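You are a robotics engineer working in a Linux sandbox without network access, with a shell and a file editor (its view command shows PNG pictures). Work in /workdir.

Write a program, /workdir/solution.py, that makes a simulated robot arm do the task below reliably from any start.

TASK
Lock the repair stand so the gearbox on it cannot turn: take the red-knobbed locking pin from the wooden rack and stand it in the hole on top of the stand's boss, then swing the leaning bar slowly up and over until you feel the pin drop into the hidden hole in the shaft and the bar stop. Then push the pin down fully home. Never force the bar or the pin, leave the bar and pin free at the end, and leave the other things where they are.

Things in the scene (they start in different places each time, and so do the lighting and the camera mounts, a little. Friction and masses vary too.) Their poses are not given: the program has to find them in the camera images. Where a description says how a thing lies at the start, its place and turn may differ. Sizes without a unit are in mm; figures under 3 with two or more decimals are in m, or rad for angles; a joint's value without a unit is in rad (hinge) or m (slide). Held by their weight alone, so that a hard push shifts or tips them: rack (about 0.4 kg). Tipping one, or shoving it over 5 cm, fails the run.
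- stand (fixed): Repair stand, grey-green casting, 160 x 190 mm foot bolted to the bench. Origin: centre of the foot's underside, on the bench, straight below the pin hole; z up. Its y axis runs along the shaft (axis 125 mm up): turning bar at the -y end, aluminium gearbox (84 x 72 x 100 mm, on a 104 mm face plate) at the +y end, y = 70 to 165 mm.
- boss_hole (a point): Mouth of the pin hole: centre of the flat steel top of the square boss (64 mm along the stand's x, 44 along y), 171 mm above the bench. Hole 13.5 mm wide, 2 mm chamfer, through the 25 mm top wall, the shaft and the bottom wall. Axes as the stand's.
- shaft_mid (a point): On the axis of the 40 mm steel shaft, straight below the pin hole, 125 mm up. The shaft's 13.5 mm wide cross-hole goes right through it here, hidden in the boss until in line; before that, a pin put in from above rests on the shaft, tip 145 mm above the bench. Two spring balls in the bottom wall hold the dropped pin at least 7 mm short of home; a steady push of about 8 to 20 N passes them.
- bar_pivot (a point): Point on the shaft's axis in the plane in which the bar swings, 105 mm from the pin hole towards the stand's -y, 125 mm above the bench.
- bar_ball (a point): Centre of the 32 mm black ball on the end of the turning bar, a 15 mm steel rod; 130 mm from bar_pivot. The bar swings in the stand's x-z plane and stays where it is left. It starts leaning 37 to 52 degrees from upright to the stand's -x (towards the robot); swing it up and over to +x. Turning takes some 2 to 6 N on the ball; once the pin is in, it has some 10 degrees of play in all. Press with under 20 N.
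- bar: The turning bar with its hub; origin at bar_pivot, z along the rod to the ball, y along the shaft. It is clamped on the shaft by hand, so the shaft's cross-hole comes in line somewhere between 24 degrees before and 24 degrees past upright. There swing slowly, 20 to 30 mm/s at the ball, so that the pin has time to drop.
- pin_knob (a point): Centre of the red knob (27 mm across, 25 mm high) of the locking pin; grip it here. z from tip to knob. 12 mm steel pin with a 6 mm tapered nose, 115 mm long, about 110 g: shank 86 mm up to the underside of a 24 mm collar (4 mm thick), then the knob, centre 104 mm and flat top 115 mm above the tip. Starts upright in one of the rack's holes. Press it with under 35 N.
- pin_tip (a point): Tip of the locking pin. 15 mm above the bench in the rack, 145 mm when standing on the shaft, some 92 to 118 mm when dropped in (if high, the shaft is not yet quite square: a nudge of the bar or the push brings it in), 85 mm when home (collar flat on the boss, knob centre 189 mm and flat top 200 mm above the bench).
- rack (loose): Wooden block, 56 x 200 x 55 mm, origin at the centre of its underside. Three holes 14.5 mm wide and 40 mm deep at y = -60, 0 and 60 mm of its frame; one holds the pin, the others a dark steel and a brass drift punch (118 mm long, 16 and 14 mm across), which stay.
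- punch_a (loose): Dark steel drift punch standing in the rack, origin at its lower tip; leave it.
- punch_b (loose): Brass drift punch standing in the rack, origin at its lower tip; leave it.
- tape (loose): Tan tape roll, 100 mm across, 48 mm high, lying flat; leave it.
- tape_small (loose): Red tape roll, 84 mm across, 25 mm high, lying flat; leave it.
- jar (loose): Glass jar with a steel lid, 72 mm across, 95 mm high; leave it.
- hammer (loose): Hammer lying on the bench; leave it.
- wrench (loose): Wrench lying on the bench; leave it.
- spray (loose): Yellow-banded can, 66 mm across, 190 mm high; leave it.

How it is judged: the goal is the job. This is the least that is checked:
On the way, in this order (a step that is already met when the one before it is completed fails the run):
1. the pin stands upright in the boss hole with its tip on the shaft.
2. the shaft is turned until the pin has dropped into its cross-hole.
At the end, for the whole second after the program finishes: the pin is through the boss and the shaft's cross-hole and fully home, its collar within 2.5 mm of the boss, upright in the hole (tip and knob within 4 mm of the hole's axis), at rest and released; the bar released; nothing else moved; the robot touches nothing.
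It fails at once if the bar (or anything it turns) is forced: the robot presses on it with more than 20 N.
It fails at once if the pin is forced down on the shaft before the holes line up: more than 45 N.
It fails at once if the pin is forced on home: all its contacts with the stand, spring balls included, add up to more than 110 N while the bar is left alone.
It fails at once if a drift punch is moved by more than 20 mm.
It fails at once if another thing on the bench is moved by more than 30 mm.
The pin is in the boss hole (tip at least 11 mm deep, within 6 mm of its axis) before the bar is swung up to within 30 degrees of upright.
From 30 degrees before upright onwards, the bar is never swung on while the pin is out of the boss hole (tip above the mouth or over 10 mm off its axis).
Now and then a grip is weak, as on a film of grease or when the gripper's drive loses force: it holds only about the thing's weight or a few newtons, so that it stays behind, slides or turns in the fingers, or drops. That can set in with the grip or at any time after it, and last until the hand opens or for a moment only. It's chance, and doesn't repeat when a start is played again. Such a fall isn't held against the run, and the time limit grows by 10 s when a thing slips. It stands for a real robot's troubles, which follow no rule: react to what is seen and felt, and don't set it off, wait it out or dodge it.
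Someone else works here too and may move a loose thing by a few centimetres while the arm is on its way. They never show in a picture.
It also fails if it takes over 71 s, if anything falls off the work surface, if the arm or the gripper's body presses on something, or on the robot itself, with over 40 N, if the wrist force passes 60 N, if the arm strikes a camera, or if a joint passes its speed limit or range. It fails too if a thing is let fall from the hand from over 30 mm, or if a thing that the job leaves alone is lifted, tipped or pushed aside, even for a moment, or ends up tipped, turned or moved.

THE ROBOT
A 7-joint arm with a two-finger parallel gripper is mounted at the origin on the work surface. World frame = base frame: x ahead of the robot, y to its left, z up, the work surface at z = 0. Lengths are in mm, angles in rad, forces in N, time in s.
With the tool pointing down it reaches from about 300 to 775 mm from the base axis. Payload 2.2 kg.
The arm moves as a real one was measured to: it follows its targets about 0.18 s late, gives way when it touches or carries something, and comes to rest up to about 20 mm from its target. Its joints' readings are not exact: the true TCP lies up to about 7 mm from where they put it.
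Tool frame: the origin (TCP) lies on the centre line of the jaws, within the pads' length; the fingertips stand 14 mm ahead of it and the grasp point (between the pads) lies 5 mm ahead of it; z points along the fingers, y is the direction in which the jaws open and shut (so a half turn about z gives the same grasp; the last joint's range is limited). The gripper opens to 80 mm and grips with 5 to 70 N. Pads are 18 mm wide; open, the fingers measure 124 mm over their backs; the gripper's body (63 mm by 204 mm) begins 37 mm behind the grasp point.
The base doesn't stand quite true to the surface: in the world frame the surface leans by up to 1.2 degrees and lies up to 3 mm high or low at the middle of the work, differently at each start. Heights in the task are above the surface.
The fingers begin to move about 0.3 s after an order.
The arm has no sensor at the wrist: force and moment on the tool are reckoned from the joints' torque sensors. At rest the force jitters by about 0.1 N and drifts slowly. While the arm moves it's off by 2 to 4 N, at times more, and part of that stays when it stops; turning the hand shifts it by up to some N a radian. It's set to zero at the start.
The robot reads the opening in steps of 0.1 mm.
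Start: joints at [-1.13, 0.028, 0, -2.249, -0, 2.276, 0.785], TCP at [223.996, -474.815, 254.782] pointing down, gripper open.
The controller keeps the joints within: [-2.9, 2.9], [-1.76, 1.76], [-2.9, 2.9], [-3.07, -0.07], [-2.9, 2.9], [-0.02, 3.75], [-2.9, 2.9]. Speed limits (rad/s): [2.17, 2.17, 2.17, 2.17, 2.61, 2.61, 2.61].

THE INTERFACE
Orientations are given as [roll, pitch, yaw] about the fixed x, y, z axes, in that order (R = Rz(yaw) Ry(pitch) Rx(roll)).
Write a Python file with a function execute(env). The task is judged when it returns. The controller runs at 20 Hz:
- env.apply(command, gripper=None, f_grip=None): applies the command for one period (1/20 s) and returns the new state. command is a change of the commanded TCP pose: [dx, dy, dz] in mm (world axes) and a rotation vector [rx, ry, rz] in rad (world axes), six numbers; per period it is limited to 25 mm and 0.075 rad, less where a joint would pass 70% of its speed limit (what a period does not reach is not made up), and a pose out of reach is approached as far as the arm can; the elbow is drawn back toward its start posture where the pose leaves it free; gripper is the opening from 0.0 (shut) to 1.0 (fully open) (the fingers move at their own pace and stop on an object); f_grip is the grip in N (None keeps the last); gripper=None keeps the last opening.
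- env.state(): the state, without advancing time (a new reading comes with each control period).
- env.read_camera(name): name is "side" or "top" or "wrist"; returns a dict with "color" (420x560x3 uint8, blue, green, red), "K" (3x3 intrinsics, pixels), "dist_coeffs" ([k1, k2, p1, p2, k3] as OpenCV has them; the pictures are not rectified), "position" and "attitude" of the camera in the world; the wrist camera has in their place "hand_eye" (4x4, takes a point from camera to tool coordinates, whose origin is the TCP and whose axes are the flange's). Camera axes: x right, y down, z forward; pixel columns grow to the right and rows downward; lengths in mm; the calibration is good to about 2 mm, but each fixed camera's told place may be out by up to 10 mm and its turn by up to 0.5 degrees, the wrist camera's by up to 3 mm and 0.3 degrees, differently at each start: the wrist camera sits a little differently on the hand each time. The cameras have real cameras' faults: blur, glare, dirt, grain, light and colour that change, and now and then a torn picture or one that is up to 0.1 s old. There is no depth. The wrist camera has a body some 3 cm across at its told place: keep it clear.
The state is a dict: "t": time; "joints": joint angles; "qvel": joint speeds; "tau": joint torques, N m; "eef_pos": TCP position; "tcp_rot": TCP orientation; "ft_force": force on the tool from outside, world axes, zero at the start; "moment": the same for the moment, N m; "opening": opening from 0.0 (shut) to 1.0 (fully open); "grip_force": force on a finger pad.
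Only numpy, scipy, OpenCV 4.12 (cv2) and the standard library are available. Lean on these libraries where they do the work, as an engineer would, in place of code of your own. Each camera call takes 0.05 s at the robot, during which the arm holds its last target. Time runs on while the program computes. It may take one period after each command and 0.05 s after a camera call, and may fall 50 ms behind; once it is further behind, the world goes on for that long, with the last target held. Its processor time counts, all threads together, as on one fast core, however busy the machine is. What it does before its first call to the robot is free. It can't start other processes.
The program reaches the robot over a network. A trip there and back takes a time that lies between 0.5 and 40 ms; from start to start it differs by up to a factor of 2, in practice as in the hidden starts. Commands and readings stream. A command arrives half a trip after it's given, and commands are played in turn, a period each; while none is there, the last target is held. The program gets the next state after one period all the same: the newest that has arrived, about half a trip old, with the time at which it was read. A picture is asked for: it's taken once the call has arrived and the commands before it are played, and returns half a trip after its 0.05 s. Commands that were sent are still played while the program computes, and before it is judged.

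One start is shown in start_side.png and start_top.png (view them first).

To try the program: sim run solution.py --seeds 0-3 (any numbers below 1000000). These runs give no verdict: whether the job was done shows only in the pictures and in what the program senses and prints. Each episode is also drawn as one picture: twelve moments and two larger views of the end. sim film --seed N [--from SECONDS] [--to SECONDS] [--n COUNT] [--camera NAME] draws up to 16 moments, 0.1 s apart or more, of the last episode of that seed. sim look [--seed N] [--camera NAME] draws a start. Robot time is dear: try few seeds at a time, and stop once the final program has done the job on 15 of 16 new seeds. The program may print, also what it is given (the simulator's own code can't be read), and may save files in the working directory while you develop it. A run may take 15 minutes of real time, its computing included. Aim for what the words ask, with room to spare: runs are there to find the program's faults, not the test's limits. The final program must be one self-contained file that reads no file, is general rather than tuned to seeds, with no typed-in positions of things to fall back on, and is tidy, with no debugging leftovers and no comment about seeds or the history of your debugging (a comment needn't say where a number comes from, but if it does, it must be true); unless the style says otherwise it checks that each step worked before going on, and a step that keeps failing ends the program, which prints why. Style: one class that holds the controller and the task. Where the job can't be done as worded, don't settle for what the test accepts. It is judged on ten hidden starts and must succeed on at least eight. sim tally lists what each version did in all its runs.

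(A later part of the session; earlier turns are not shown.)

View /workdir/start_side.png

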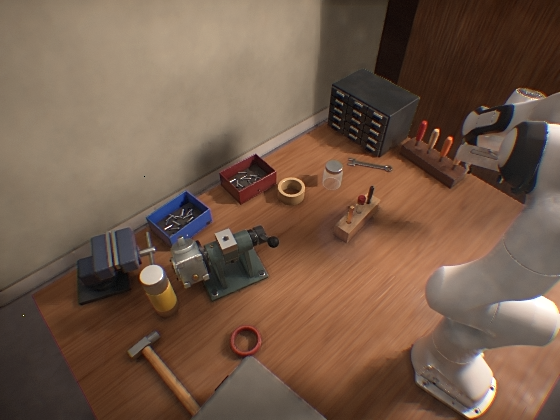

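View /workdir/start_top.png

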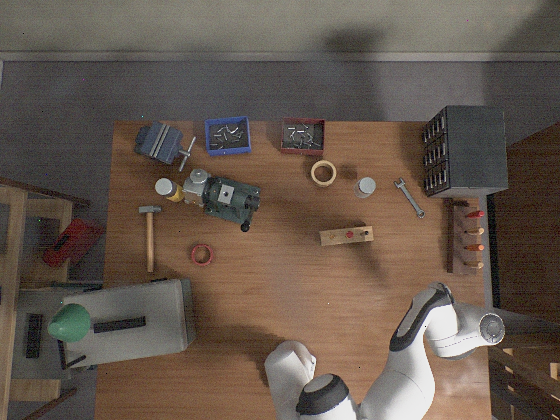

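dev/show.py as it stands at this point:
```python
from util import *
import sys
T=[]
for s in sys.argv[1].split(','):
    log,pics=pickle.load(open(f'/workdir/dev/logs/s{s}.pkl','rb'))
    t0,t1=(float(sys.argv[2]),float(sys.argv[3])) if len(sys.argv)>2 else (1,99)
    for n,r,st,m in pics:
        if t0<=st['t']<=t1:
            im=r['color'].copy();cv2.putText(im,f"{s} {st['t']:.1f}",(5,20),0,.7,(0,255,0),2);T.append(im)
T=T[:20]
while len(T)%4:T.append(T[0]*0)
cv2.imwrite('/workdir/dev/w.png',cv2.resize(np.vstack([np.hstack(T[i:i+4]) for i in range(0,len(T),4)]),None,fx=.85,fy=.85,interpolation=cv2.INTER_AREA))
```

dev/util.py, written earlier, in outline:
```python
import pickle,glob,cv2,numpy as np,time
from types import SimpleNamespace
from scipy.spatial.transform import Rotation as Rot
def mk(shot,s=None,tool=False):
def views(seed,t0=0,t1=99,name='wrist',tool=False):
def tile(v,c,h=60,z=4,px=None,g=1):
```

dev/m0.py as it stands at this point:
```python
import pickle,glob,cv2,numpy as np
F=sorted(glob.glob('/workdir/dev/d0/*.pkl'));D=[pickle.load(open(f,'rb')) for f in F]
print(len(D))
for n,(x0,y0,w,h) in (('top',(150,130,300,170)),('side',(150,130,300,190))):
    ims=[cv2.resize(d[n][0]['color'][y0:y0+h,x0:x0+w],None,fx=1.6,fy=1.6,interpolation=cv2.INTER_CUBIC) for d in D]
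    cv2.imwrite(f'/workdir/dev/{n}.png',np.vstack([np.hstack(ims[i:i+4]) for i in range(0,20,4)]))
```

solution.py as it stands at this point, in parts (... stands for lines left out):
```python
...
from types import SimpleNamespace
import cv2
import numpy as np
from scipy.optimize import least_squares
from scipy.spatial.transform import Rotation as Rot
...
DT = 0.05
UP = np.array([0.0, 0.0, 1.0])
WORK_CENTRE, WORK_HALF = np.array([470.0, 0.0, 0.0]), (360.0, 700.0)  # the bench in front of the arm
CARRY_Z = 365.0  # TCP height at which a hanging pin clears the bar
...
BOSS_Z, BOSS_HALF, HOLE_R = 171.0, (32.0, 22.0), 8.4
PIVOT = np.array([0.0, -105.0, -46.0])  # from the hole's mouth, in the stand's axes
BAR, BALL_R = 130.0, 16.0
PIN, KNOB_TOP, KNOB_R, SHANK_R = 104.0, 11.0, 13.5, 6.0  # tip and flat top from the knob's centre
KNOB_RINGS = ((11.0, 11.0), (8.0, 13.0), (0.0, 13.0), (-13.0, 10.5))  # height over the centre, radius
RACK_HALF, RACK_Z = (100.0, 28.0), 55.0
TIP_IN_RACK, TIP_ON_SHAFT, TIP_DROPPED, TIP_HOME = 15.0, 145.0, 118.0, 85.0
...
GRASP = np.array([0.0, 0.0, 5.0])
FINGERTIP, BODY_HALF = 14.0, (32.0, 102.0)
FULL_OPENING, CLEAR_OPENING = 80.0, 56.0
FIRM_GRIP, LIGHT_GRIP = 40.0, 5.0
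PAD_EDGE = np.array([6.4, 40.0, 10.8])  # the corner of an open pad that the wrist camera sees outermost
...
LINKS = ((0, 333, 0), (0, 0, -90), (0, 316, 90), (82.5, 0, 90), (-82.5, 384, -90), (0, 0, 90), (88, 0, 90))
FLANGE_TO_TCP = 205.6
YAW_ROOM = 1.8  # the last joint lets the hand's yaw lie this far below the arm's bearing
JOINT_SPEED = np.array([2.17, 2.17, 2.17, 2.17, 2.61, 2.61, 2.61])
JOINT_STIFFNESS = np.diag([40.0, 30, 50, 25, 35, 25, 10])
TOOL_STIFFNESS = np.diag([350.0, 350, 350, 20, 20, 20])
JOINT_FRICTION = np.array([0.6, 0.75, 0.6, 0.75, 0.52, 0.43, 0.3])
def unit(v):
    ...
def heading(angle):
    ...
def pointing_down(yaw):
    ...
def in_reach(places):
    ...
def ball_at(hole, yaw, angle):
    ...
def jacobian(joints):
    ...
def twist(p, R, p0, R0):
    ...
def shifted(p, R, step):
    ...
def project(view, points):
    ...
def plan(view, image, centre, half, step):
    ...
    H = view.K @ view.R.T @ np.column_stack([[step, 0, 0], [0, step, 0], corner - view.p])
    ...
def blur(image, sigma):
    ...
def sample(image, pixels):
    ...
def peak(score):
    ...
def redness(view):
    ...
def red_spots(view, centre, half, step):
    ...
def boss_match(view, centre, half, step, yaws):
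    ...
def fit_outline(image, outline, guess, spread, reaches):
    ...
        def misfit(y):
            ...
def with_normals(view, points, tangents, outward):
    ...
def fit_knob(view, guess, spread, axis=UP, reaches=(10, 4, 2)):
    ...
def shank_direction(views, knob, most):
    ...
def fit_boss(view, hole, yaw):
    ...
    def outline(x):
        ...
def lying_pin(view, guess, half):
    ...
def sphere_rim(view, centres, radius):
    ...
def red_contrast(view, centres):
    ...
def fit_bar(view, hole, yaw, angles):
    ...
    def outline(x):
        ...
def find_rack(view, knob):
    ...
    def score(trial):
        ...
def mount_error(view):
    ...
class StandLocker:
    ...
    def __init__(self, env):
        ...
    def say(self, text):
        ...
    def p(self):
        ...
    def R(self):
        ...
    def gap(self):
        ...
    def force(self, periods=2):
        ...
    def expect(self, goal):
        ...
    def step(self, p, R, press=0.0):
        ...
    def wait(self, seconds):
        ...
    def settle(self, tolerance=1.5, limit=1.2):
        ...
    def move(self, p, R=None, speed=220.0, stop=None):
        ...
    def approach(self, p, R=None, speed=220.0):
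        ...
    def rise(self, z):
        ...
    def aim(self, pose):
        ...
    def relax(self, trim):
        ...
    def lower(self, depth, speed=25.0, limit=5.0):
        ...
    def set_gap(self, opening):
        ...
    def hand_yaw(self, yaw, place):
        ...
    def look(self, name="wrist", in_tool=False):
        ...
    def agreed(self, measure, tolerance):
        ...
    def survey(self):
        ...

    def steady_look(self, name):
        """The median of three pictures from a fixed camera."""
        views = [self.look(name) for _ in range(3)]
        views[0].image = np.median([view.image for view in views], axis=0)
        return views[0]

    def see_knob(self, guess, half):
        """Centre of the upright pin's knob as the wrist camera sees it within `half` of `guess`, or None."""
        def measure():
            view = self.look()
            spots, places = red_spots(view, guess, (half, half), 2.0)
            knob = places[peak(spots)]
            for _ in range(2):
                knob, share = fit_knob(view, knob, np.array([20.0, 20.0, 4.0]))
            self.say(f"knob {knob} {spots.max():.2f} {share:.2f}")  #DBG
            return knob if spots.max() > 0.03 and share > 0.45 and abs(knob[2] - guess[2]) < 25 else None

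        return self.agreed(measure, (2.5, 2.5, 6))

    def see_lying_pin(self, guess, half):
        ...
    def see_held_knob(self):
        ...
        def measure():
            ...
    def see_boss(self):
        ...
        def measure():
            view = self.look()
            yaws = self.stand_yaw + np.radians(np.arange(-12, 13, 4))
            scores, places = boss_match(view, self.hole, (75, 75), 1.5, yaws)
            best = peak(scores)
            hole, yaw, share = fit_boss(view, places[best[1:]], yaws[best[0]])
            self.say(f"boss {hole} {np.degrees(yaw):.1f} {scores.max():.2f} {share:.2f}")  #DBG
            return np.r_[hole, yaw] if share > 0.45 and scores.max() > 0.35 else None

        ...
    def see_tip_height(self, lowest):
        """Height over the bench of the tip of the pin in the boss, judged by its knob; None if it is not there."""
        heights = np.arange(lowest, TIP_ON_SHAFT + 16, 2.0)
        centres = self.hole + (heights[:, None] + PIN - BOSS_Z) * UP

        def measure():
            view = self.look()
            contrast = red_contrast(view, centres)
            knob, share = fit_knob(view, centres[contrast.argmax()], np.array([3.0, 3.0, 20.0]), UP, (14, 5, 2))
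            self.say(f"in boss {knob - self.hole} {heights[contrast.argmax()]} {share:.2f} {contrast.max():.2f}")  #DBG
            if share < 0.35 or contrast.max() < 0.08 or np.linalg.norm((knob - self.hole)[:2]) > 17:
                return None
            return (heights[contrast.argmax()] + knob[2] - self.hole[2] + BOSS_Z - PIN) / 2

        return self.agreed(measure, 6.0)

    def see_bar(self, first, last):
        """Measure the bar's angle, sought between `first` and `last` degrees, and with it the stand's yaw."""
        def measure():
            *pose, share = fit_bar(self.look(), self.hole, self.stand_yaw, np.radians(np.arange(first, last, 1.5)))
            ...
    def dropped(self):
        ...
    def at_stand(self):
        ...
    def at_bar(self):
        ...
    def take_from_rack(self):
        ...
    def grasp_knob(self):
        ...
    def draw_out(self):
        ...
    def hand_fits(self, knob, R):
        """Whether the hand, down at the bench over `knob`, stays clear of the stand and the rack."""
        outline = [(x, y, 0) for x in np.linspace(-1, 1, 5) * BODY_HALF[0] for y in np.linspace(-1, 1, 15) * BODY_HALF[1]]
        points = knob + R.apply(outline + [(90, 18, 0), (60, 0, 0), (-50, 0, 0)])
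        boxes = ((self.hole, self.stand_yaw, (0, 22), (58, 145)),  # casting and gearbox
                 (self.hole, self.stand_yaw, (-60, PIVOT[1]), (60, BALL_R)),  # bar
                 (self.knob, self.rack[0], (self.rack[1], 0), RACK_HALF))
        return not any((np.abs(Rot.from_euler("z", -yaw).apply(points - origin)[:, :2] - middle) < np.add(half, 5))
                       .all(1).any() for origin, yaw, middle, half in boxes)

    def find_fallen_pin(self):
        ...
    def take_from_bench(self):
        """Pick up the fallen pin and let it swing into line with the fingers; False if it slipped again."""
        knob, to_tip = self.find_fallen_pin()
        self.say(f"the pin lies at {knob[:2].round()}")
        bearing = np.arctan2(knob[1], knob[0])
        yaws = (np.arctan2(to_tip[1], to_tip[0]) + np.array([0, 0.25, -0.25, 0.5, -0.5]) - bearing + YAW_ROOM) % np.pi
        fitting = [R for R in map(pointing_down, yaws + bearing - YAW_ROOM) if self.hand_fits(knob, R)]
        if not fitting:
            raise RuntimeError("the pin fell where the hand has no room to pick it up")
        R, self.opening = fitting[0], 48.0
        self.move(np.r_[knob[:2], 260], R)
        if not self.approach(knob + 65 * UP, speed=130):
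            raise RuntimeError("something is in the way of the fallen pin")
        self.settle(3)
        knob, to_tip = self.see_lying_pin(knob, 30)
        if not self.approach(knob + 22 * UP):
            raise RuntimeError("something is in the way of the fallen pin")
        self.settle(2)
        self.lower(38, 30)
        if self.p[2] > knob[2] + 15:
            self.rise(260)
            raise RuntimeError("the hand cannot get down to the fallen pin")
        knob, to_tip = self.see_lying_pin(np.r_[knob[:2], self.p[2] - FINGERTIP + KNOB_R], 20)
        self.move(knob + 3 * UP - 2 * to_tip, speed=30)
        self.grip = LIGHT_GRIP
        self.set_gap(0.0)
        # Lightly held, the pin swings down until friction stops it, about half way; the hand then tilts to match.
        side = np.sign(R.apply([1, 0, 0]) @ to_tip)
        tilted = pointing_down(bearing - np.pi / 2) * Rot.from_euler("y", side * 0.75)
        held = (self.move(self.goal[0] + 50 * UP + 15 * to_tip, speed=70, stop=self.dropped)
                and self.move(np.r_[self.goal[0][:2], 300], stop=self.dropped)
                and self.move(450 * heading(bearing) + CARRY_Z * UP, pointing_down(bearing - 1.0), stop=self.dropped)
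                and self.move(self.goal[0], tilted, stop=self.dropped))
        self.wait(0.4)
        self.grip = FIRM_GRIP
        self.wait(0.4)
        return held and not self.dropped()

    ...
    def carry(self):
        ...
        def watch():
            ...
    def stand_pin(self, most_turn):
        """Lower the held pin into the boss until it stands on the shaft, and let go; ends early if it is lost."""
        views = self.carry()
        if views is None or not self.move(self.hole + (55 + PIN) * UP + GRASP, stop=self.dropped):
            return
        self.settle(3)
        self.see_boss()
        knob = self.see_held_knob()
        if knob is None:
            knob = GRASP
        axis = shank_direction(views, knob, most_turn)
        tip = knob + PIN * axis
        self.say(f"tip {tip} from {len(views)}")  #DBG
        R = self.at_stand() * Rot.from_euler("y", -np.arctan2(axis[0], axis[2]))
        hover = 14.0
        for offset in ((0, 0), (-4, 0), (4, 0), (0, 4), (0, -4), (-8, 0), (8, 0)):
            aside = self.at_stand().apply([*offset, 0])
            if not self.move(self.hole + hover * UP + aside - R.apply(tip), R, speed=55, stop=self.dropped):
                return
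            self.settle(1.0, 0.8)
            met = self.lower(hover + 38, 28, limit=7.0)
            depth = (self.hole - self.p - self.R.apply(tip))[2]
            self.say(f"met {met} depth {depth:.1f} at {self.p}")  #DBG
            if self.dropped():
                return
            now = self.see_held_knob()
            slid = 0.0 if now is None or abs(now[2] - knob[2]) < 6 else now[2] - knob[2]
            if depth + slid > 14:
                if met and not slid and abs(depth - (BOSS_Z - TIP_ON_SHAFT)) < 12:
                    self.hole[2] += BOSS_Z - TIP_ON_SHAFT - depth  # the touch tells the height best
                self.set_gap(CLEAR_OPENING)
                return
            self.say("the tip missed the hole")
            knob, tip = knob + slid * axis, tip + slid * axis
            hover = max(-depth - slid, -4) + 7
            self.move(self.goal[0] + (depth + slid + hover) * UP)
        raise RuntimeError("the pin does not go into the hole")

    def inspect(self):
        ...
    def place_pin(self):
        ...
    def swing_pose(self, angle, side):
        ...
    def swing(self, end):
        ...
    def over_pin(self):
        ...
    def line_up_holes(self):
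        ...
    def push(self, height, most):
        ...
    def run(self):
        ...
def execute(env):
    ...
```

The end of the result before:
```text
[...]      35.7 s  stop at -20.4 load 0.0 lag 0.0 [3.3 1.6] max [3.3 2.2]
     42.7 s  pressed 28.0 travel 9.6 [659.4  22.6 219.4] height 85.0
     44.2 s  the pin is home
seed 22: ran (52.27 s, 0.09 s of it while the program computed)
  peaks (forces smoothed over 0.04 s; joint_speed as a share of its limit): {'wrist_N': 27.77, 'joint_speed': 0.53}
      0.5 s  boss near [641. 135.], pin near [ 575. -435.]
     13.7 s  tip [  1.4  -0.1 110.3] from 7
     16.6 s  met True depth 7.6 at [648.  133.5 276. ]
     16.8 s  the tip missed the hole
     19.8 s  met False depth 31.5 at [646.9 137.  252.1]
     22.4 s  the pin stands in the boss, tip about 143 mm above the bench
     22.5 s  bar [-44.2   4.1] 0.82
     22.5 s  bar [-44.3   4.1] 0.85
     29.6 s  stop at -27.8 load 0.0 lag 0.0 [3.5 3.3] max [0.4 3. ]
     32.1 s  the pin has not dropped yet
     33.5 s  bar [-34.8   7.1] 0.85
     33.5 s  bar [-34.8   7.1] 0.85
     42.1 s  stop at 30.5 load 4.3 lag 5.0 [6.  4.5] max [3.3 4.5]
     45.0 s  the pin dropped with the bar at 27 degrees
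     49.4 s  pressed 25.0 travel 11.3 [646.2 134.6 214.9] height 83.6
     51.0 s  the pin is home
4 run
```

```bash
cd /workdir/dev; grep "^seed\|in boss" out/last.txt | cut -c1-100; python3 show.py 1,22 29 32.3
```

View /workdir/dev/w.png

```text
seed 0: ran (51.18 s, 0.11 s of it while the program computed)
     19.3 s  in boss [ 2.2  4.  76.4] 145.0 0.94 0.18
     19.3 s  in boss [ 2.2  3.7 76.6] 145.0 0.96 0.19
     34.5 s  in boss [-4.1 -7.6 23.1] 103.0 0.56 0.23
     34.5 s  in boss [ -8.  -12.3  11.3] 103.0 0.58 0.22
seed 1: ran (32.29 s, 0.16 s of it while the program computed)
     21.7 s  in boss [ 3.2 -1.4 84.6] 149.0 0.52 0.23
     21.8 s  in boss [ 2.1  6.4 77.2] 151.0 0.81 0.22
     30.7 s  in boss [ -6.5 -13.7  64.3] 149.0 0.60 0.30
     30.8 s  in boss [ -4.8 -25.6  45.9] 147.0 0.50 0.31
     30.8 s  in boss [ -5.1 -27.5  43. ] 147.0 0.58 0.30
     30.9 s  in boss [ -5.  -29.6  39.9] 147.0 0.54 0.30
     30.9 s  in boss [ -4.6 -40.4  18.3] 147.0 0.67 0.32
seed 20: ran (45.59 s, 0.15 s of it while the program computed)
     18.5 s  in boss [-7.5  1.9 78.8] 147.0 0.90 0.32
     18.6 s  in boss [-7.4  1.5 78.9] 145.0 0.88 0.33
     28.8 s  in boss [-0.9 -5.2 26.4] 97.0 0.94 0.53
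     28.9 s  in boss [-0.8 -4.6 27.7] 97.0 0.92 0.53
seed 22: ran (52.27 s, 0.09 s of it while the program computed)
     22.4 s  in boss [ 3.6  5.6 73.1] 147.0 0.94 0.59
     22.4 s  in boss [ 3.8  4.6 74.2] 145.0 0.90 0.58
     32.1 s  in boss [-2.7  3.1 90.5] 153.0 0.42 0.23
     32.1 s  in boss [-2.6  1.8 88.8] 153.0 0.38 0.22
     45.0 s  in boss [ 0.7 -6.7 23.1] 97.0 0.83 0.57
     45.0 s  in boss [ 0.8 -6.4 23.7] 97.0 0.85 0.57
seed 0 drawn, picture: /workdir/pics/film_66_0.png
seed 1 drawn, picture: /workdir/pics/film_66_1.png
seed 20 drawn, picture: /workdir/pics/film_66_20.png
seed 22 drawn, picture: /workdir/pics/film_66_22.png
```

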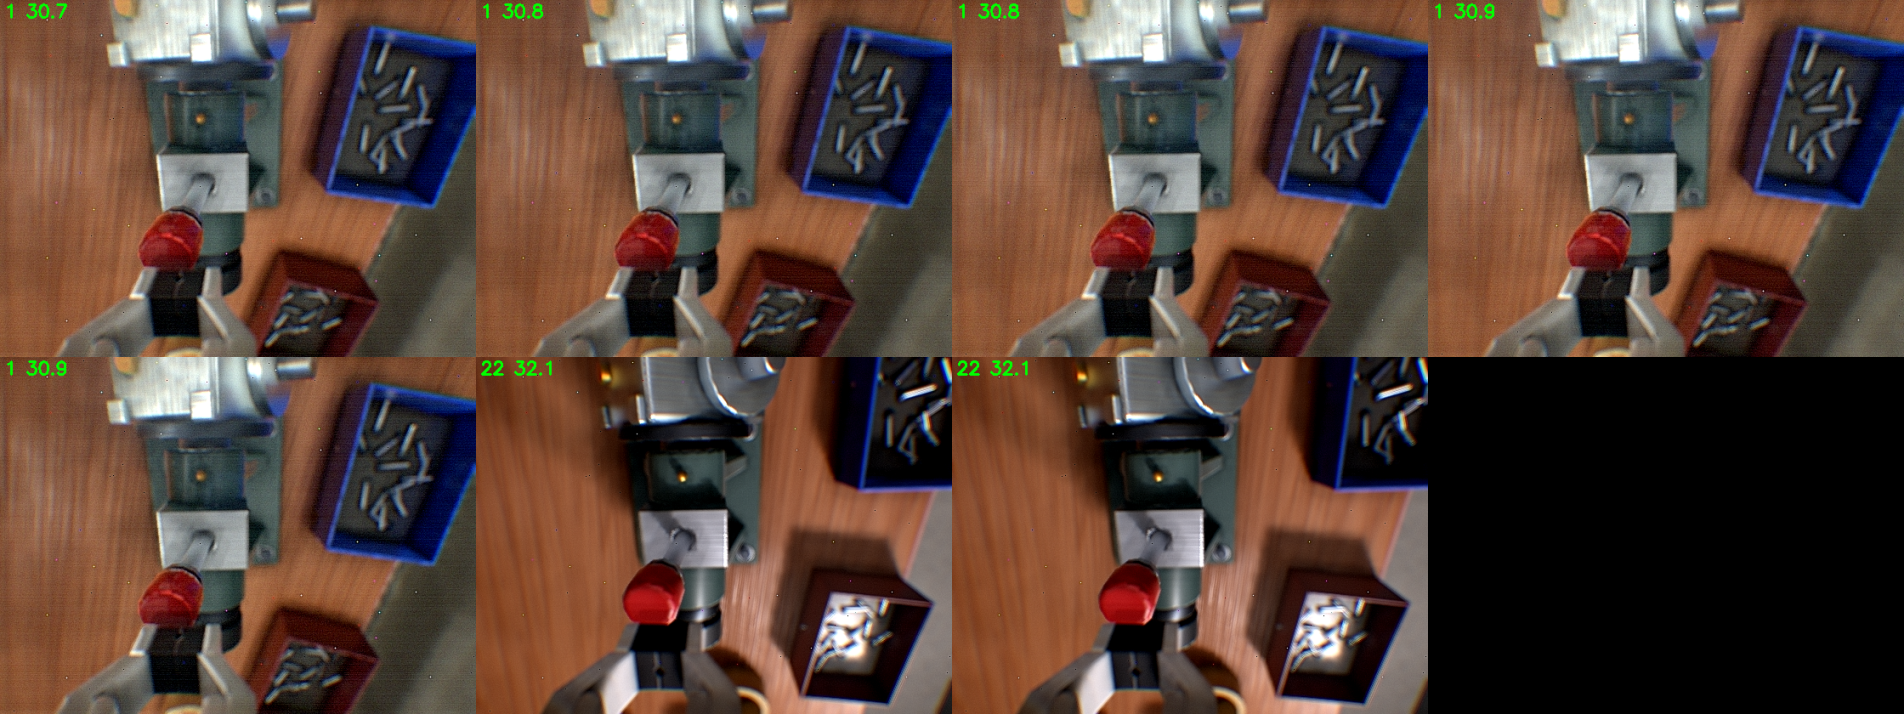

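```bash
cd /workdir/dev; python3 - <<'E'
s=open('b_task.py').read()
a=s.index("            view = self.look()\n            contrast = red_contrast(view, centres)")
b=s.index("        return self.agreed(measure, 6.0)")
s=s[:a]+'''            contrast = red_contrast(self.look(), centres)
            return heights[contrast.argmax()] if contrast.max() > 0.08 else None

'''+s[b:]
s=s.replace('''        outline = [(x, y, 0) for x in np.linspace(-1, 1, 5) * BODY_HALF[0] for y in np.linspace(-1, 1, 15) * BODY_HALF[1]]
        points = knob + R.apply(outline + [(90, 18, 0), (60, 0, 0), (-50, 0, 0)])
''','''        body = [(x * BODY_HALF[0], y * BODY_HALF[1], 0) for x in np.linspace(-1, 1, 5) for y in np.linspace(-1, 1, 15)]
        points = knob + R.apply(body + [(90, 18, 0), (60, 0, 0), (-50, 0, 0)])  # with camera and wrist
''')
s=s.replace('''    def see_knob(self, guess, half):
        """Centre of the upright pin's knob as the wrist camera sees it within `half` of `guess`, or None."""''','''    def see_knob(self, guess, half):
        """Centre of the upright pin's knob as the wrist camera sees it within `half` of `guess`, or None."""''')
s=s.replace('''        self.settle(3)
        self.look()  #DBG
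        self.say("the pin is home")''','''        self.settle(3)
        self.say(f"the pin is home, its tip felt at {height:.0f} mm above the bench")''')
open('b_task.py','w').write(s)
E
cat a_vision.py b_task.py | sed '/#DBG/d' > ../solution.py; cd ..; awk 'length>120{print FILENAME": "FNR}' solution.py; python3 -m pyflakes solution.py 2>&1 | head; python3 - <<'E'
import re
s=open('/workdir/solution.py').read()
for n in set(re.findall(r'\b[A-Z][A-Z_]{2,}\b',s))|set(re.findall(r'def (\w+)',s)):
    if len(re.findall(r'\b'+n+r'\b',s))<2: print('unused',n)
E
cat dev/t1*.py | head -0; ls dev/d0 | head -3; python3 - <<'E'
import pickle
d=pickle.load(open(sorted(__import__('glob').glob('/workdir/dev/d0/*.pkl'))[0],'rb'));print(type(d), d.keys() if hasattr(d,'keys') else [type(x) for x in d])
E
```

```text
unused TM_CCOEFF_NORMED
unused WARP_INVERSE_MAP
unused execute
unused __init__
1799221080932.pkl
1799221081855.pkl
1799221150225.pkl
<class 'dict'> dict_keys(['top', 'side', 'wrist', 's'])
```

```bash
cd /workdir/dev; cat > t21.py <<'E'
import sys;sys.path.insert(0,'..')
from util import *
import solution as S
T=[]
for f in sorted(glob.glob('d0/*.pkl')):
    d=pickle.load(open(f,'rb'))
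    class E:
        def state(s): return d['s']
        def read_camera(s,n): return d[n][0] if isinstance(d[n],list) else d[n]
    L=S.StandLocker(E());L.say=lambda t:0;L.survey()
    v=L.first_top;im=v.image.astype(np.uint8).copy()
    def P(x): return tuple(S.project(v,x).astype(int).tolist())
    cv2.circle(im,P(L.hole),9,(0,255,0),1);cv2.circle(im,P(L.knob),9,(255,255,0),1);cv2.circle(im,P(S.ball_at(L.hole,L.stand_yaw,-.78)),7,(0,255,255),1)
    c=np.r_[L.knob[:2],55]+L.rack[1]*S.heading(L.rack[0]);cv2.line(im,P(c-100*S.heading(L.rack[0])),P(c+100*S.heading(L.rack[0])),(255,0,0),1)
    T.append(cv2.resize(im[120:310,170:450],None,fx=1.35,fy=1.35))
sheet(T,5)
E
python3 t21.py
```

View /workdir/dev/w.png

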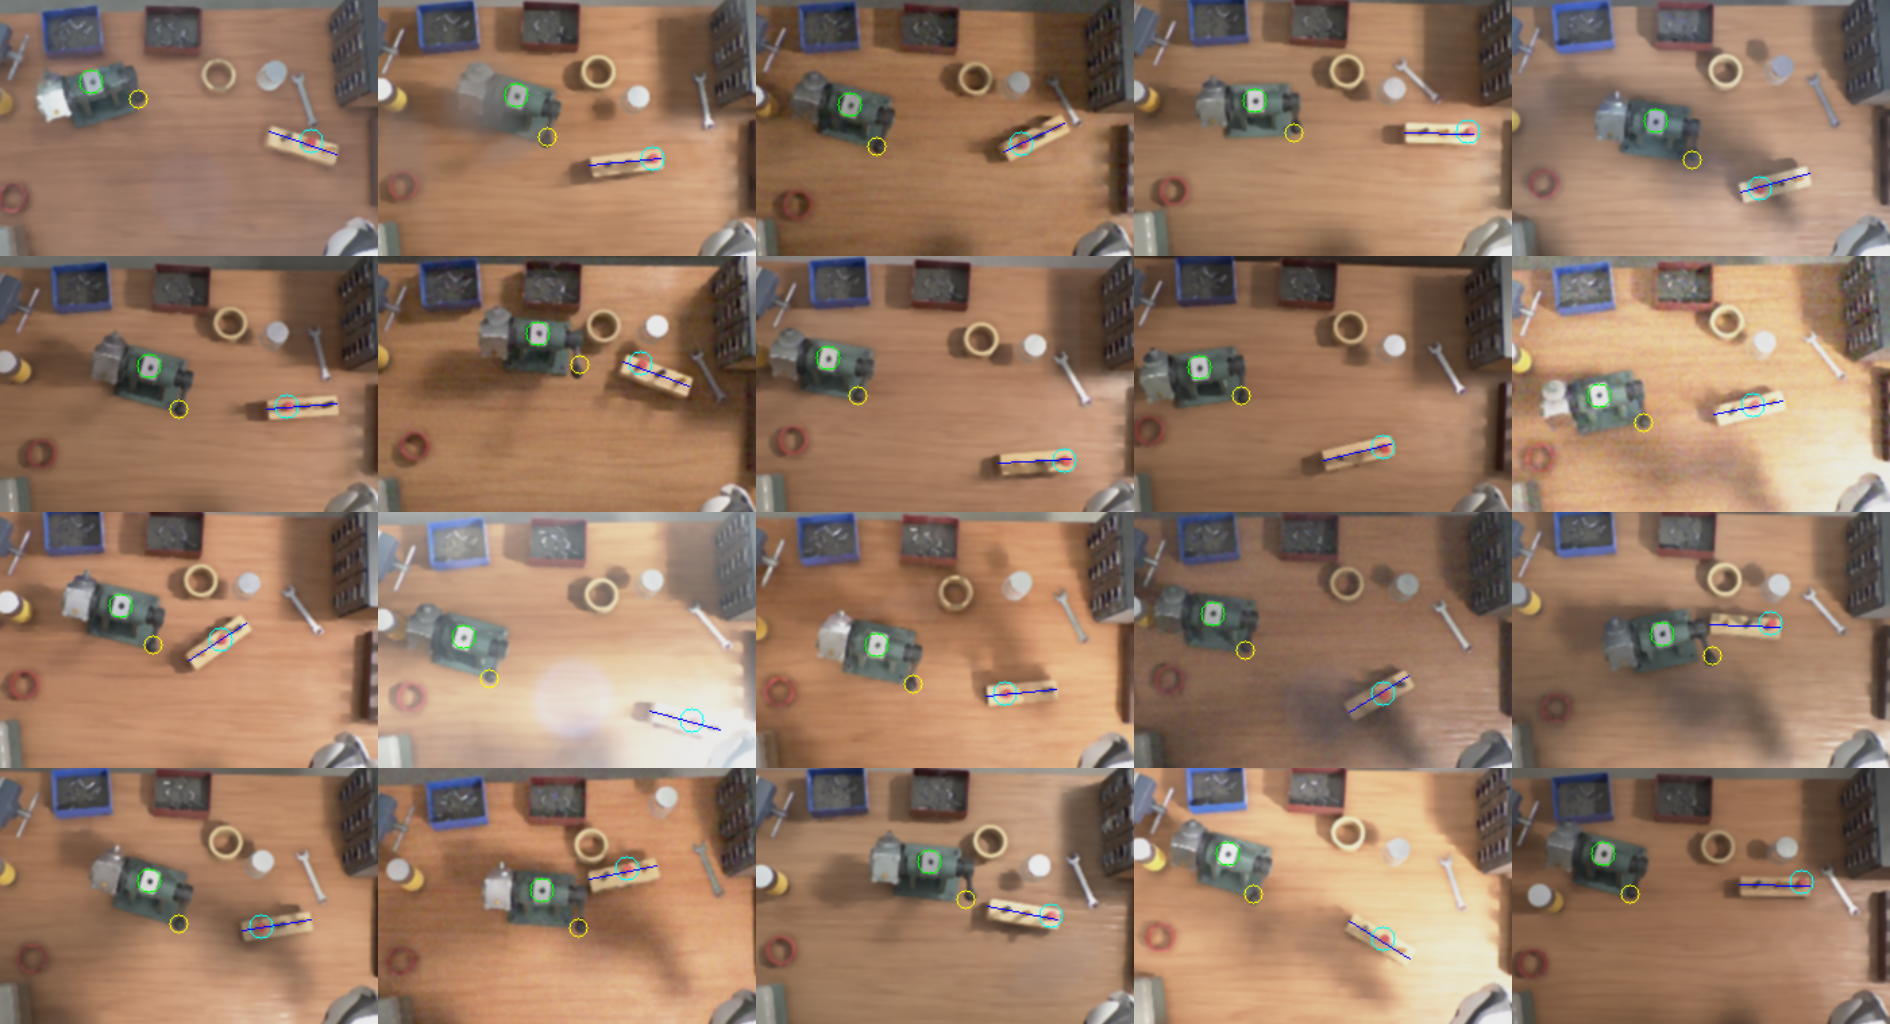

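```bash
cd /workdir; md5sum solution.py; sim run solution.py --seeds 100-107 | tee dev/out/final1.txt
```

```text
5eb58c12106e199acdb53068088439cb  solution.py
seed 100: ran (40.62 s, 0.09 s of it while the program computed)
  peaks (forces smoothed over 0.04 s; joint_speed as a share of its limit): {'wrist_N': 28.83, 'joint_speed': 0.52}
  printed:
      0.5 s  boss near [587. 126.], pin near [ 527. -321.]
     19.3 s  the pin stands in the boss, tip about 147 mm above the bench
     33.3 s  the pin dropped with the bar at 11 degrees
     39.3 s  the pin is home, its tip felt at 85 mm above the bench
seed 101: ran (41.53 s, 0.1 s of it while the program computed)
  peaks (forces smoothed over 0.04 s; joint_speed as a share of its limit): {'wrist_N': 27.52, 'joint_speed': 0.52}
  printed:
      0.5 s  boss near [632.  42.], pin near [ 473. -363.]
     19.2 s  the pin stands in the boss, tip about 147 mm above the bench
     34.4 s  the pin dropped with the bar at 25 degrees
     40.2 s  the pin is home, its tip felt at 85 mm above the bench
seed 102: ran (40.18 s, 0.1 s of it while the program computed)
  peaks (forces smoothed over 0.04 s; joint_speed as a share of its limit): {'wrist_N': 28.01, 'joint_speed': 0.54}
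  printed:
      0.5 s  boss near [551. 153.], pin near [ 545. -288.]
     19.9 s  the pin stands in the boss, tip about 146 mm above the bench
     32.8 s  the pin dropped with the bar at 3 degrees
     38.9 s  the pin is home, its tip felt at 86 mm above the bench
seed 103: ran (37.23 s, 0.15 s of it while the program computed)
  peaks (forces smoothed over 0.04 s; joint_speed as a share of its limit): {'wrist_N': 26.63, 'joint_speed': 0.57}
  printed:
      0.5 s  boss near [503. 219.], pin near [ 413. -111.]
     18.9 s  the pin stands in the boss, tip about 145 mm above the bench
     30.0 s  the pin dropped with the bar at -14 degrees
     35.9 s  the pin is home, its tip felt at 85 mm above the bench
seed 104: ran (41.05 s, 0.09 s of it while the program computed)
  peaks (forces smoothed over 0.04 s; joint_speed as a share of its limit): {'wrist_N': 26.18, 'joint_speed': 0.52}
  printed:
      0.5 s  boss near [596. 102.], pin near [ 428. -342.]
     19.9 s  the pin stands in the boss, tip about 145 mm above the bench
     34.0 s  the pin dropped with the bar at 18 degrees
     39.8 s  the pin is home, its tip felt at 85 mm above the bench
seed 105: ran (38.24 s, 0.11 s of it while the program computed)
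  peaks (forces smoothed over 0.04 s; joint_speed as a share of its limit): {'wrist_N': 28.28, 'joint_speed': 0.54}
  printed:
      0.5 s  boss near [581. 117.], pin near [ 479. -255.]
     19.5 s  the pin stands in the boss, tip about 145 mm above the bench
     31.1 s  the pin dropped with the bar at -8 degrees
     36.9 s  the pin is home, its tip felt at 85 mm above the bench
seed 106: ran (39.13 s, 0.09 s of it while the program computed)
  peaks (forces smoothed over 0.04 s; joint_speed as a share of its limit): {'wrist_N': 26.11, 'joint_speed': 0.54}
  printed:
      0.5 s  boss near [680. 120.], pin near [ 554. -441.]
     20.6 s  the pin stands in the boss, tip about 149 mm above the bench
     31.9 s  the pin dropped with the bar at -13 degrees
     37.8 s  the pin is home, its tip felt at 87 mm above the bench
seed 107: ran (37.42 s, 0.11 s of it while the program computed)
  peaks (forces smoothed over 0.04 s; joint_speed as a share of its limit): {'wrist_N': 27.68, 'joint_speed': 0.54}
  printed:
      0.5 s  boss near [536.  60.], pin near [ 410. -399.]
     19.0 s  the pin stands in the boss, tip about 149 mm above the bench
     30.3 s  the pin dropped with the bar at -14 degrees
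     36.1 s  the pin is home, its tip felt at 87 mm above the bench
seed 100 drawn, picture: /workdir/pics/film_74_100.png
seed 101 drawn, picture: /workdir/pics/film_74_101.png
seed 102 drawn, picture: /workdir/pics/film_74_102.png
seed 103 drawn, picture: /workdir/pics/film_74_103.png
seed 104 drawn, picture: /workdir/pics/film_74_104.png
seed 105 drawn, picture: /workdir/pics/film_74_105.png
seed 106 drawn, picture: /workdir/pics/film_74_106.png
seed 107 drawn, picture: /workdir/pics/film_74_107.png
8 run
```

```bash
cd /workdir; sim run solution.py --seeds 108-115 | tee dev/out/final2.txt; sim tally | tail -5
```

View /workdir/pics/film_74_106.png

```text
seed 108: ran (36.13 s, 0.1 s of it while the program computed)
  peaks (forces smoothed over 0.04 s; joint_speed as a share of its limit): {'wrist_N': 28.72, 'joint_speed': 0.5}
  printed:
      0.5 s  boss near [521. 144.], pin near [ 392. -372.]
     18.6 s  the pin stands in the boss, tip about 145 mm above the bench
     28.7 s  the pin dropped with the bar at -16 degrees
     34.8 s  the pin is home, its tip felt at 85 mm above the bench
seed 109: ran (39.32 s, 0.1 s of it while the program computed)
  peaks (forces smoothed over 0.04 s; joint_speed as a share of its limit): {'wrist_N': 27.55, 'joint_speed': 0.49}
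  printed:
      0.5 s  boss near [581. 246.], pin near [ 371. -213.]
     20.0 s  the pin stands in the boss, tip about 146 mm above the bench
     32.1 s  the pin dropped with the bar at -9 degrees
     38.0 s  the pin is home, its tip felt at 84 mm above the bench
seed 110: ran (42.2 s, 0.12 s of it while the program computed)
  peaks (forces smoothed over 0.04 s; joint_speed as a share of its limit): {'wrist_N': 27.98, 'joint_speed': 0.51}
  printed:
      0.5 s  boss near [617. 231.], pin near [ 401. -270.]
     20.2 s  the pin stands in the boss, tip about 143 mm above the bench
     34.7 s  the pin dropped with the bar at 23 degrees
     40.9 s  the pin is home, its tip felt at 83 mm above the bench
seed 111: ran (39.14 s, 0.09 s of it while the program computed)
  peaks (forces smoothed over 0.04 s; joint_speed as a share of its limit): {'wrist_N': 28.37, 'joint_speed': 0.56}
  printed:
      0.5 s  boss near [545. 153.], pin near [ 587. -390.]
     20.6 s  the pin stands in the boss, tip about 146 mm above the bench
     31.9 s  the pin dropped with the bar at -13 degrees
     37.8 s  the pin is home, its tip felt at 84 mm above the bench
seed 112: ran (40.95 s, 0.08 s of it while the program computed)
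  peaks (forces smoothed over 0.04 s; joint_speed as a share of its limit): {'wrist_N': 27.89, 'joint_speed': 0.47}
  printed:
      0.5 s  boss near [512. 231.], pin near [ 677. -240.]
     21.4 s  the pin stands in the boss, tip about 145 mm above the bench
     33.7 s  the pin dropped with the bar at 4 degrees
     39.6 s  the pin is home, its tip felt at 84 mm above the bench
seed 113: ran (42.66 s, 0.09 s of it while the program computed)
  peaks (forces smoothed over 0.04 s; joint_speed as a share of its limit): {'wrist_N': 26.22, 'joint_speed': 0.54}
  printed:
      0.5 s  boss near [647.  96.], pin near [ 446. -465.]
     20.0 s  the pin stands in the boss, tip about 143 mm above the bench
     35.7 s  the pin dropped with the bar at 29 degrees
     41.4 s  the pin is home, its tip felt at 83 mm above the bench
seed 114: ran (39.93 s, 0.1 s of it while the program computed)
  peaks (forces smoothed over 0.04 s; joint_speed as a share of its limit): {'wrist_N': 27.12, 'joint_speed': 0.55}
  printed:
      0.5 s  boss near [515.  69.], pin near [ 341. -321.]
     18.9 s  the pin stands in the boss, tip about 149 mm above the bench
     32.8 s  the pin dropped with the bar at 13 degrees
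     38.6 s  the pin is home, its tip felt at 86 mm above the bench
seed 115: ran (37.67 s, 0.08 s of it while the program computed)
  peaks (forces smoothed over 0.04 s; joint_speed as a share of its limit): {'wrist_N': 27.32, 'joint_speed': 0.51}
  printed:
      0.5 s  boss near [626.  51.], pin near [ 476. -255.]
     18.7 s  the pin stands in the boss, tip about 144 mm above the bench
     30.2 s  the pin dropped with the bar at -11 degrees
     36.4 s  the pin is home, its tip felt at 85 mm above the bench
seed 108 drawn, picture: /workdir/pics/film_82_108.png
seed 109 drawn, picture: /workdir/pics/film_82_109.png
seed 110 drawn, picture: /workdir/pics/film_82_110.png
seed 111 drawn, picture: /workdir/pics/film_82_111.png
seed 112 drawn, picture: /workdir/pics/film_82_112.png
seed 113 drawn, picture: /workdir/pics/film_82_113.png
seed 114 drawn, picture: /workdir/pics/film_82_114.png
seed 115 drawn, picture: /workdir/pics/film_82_115.png
8 run
version 9, dev/run.py: 8 runs, on seeds 11-18; peak wrist force 28 N, highest fall 6 mm, largest shift of a thing to be left alone 0 mm
version 10, dev/run.py: 6 runs, on seeds 20-25; peak wrist force 28 N, highest fall 193 mm, largest shift of a thing to be left alone 0 mm
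version 11, dev/run.py: 3 runs, on seeds 20-22; peak wrist force 28 N, highest fall 224 mm, largest shift of a thing to be left alone 2 mm
version 12, dev/run.py: 4 runs, on seeds 0-1,20,22; peak wrist force 32 N, highest fall 5 mm, largest shift of a thing to be left alone 0 mm
version 13, solution.py as it stands: 16 runs, on seeds 100-115; peak wrist force 29 N, highest fall 7 mm, largest shift of a thing to be left alone 1 mm
```

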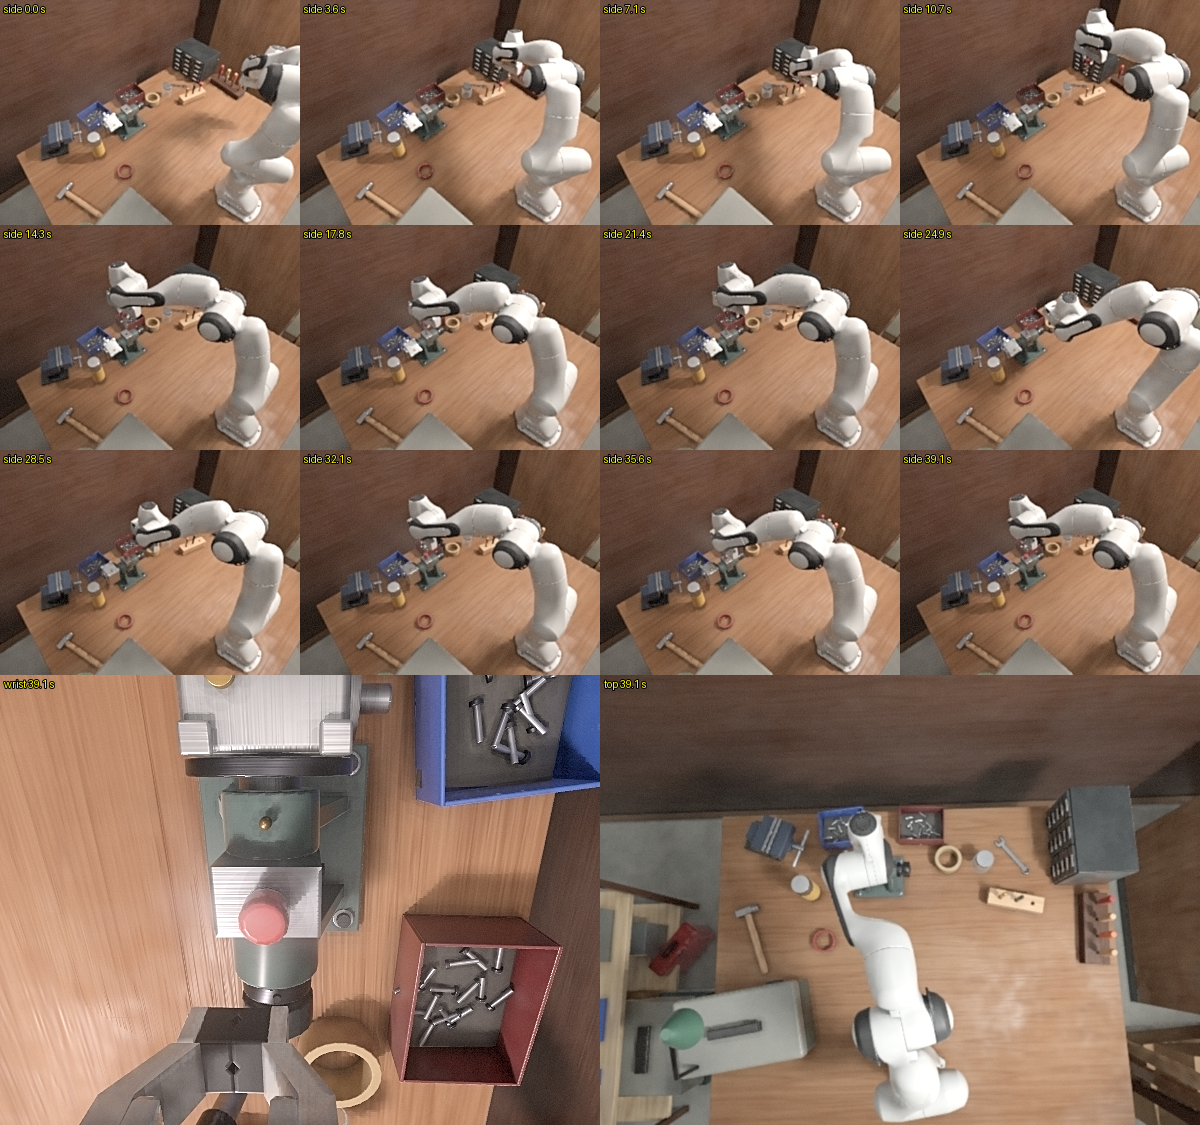

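```bash
cd /workdir; python3 - <<'E'
import cv2,glob,numpy as np
T=[]
for s in range(100,116):
    im=cv2.imread(sorted(glob.glob(f'pics/film_*_{s}.png'))[-1]);w=im[800:1010,160:380].copy();t=cv2.resize(im[790:1000,740:1120],None,fx=.7,fy=1)
    c=np.hstack([w,t]);cv2.putText(c,str(s),(3,18),0,.6,(0,255,0),2);T.append(c)
cv2.imwrite('dev/w.png',np.vstack([np.hstack(T[i:i+4]) for i in range(0,16,4)]))
E
md5sum solution.py; grep -n -i "seed\|dbg\|open(" solution.py; wc -l solution.py
```

View /workdir/dev/w.png

```text
5eb58c12106e199acdb53068088439cb  solution.py
901 solution.py
```

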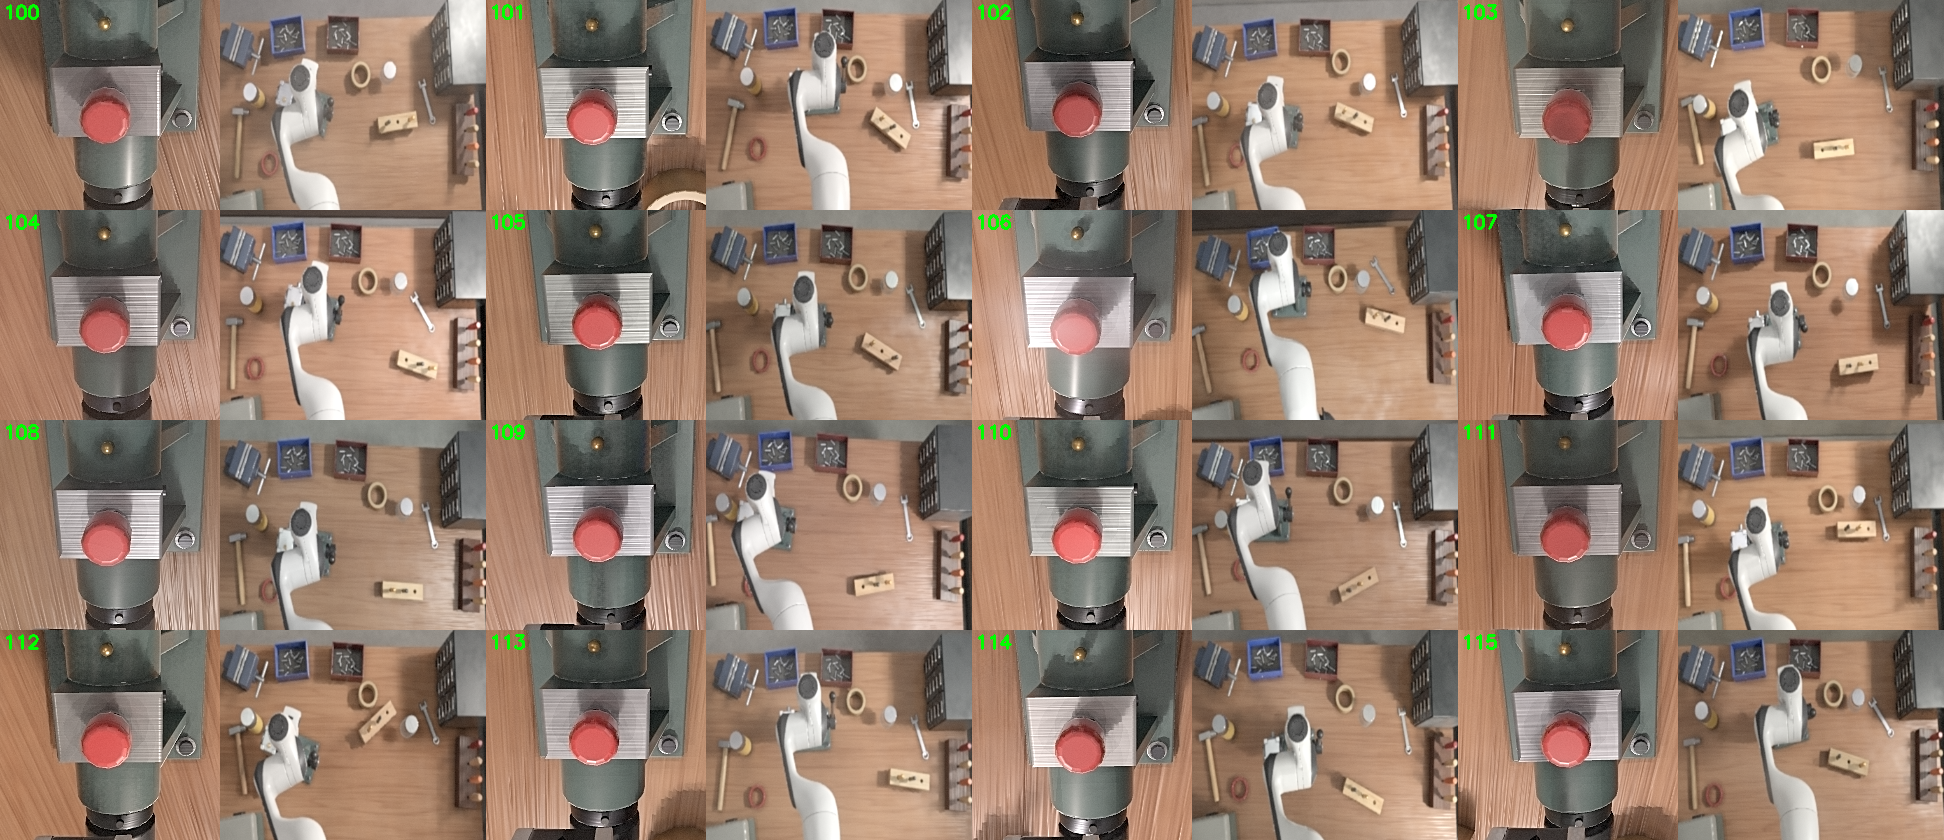

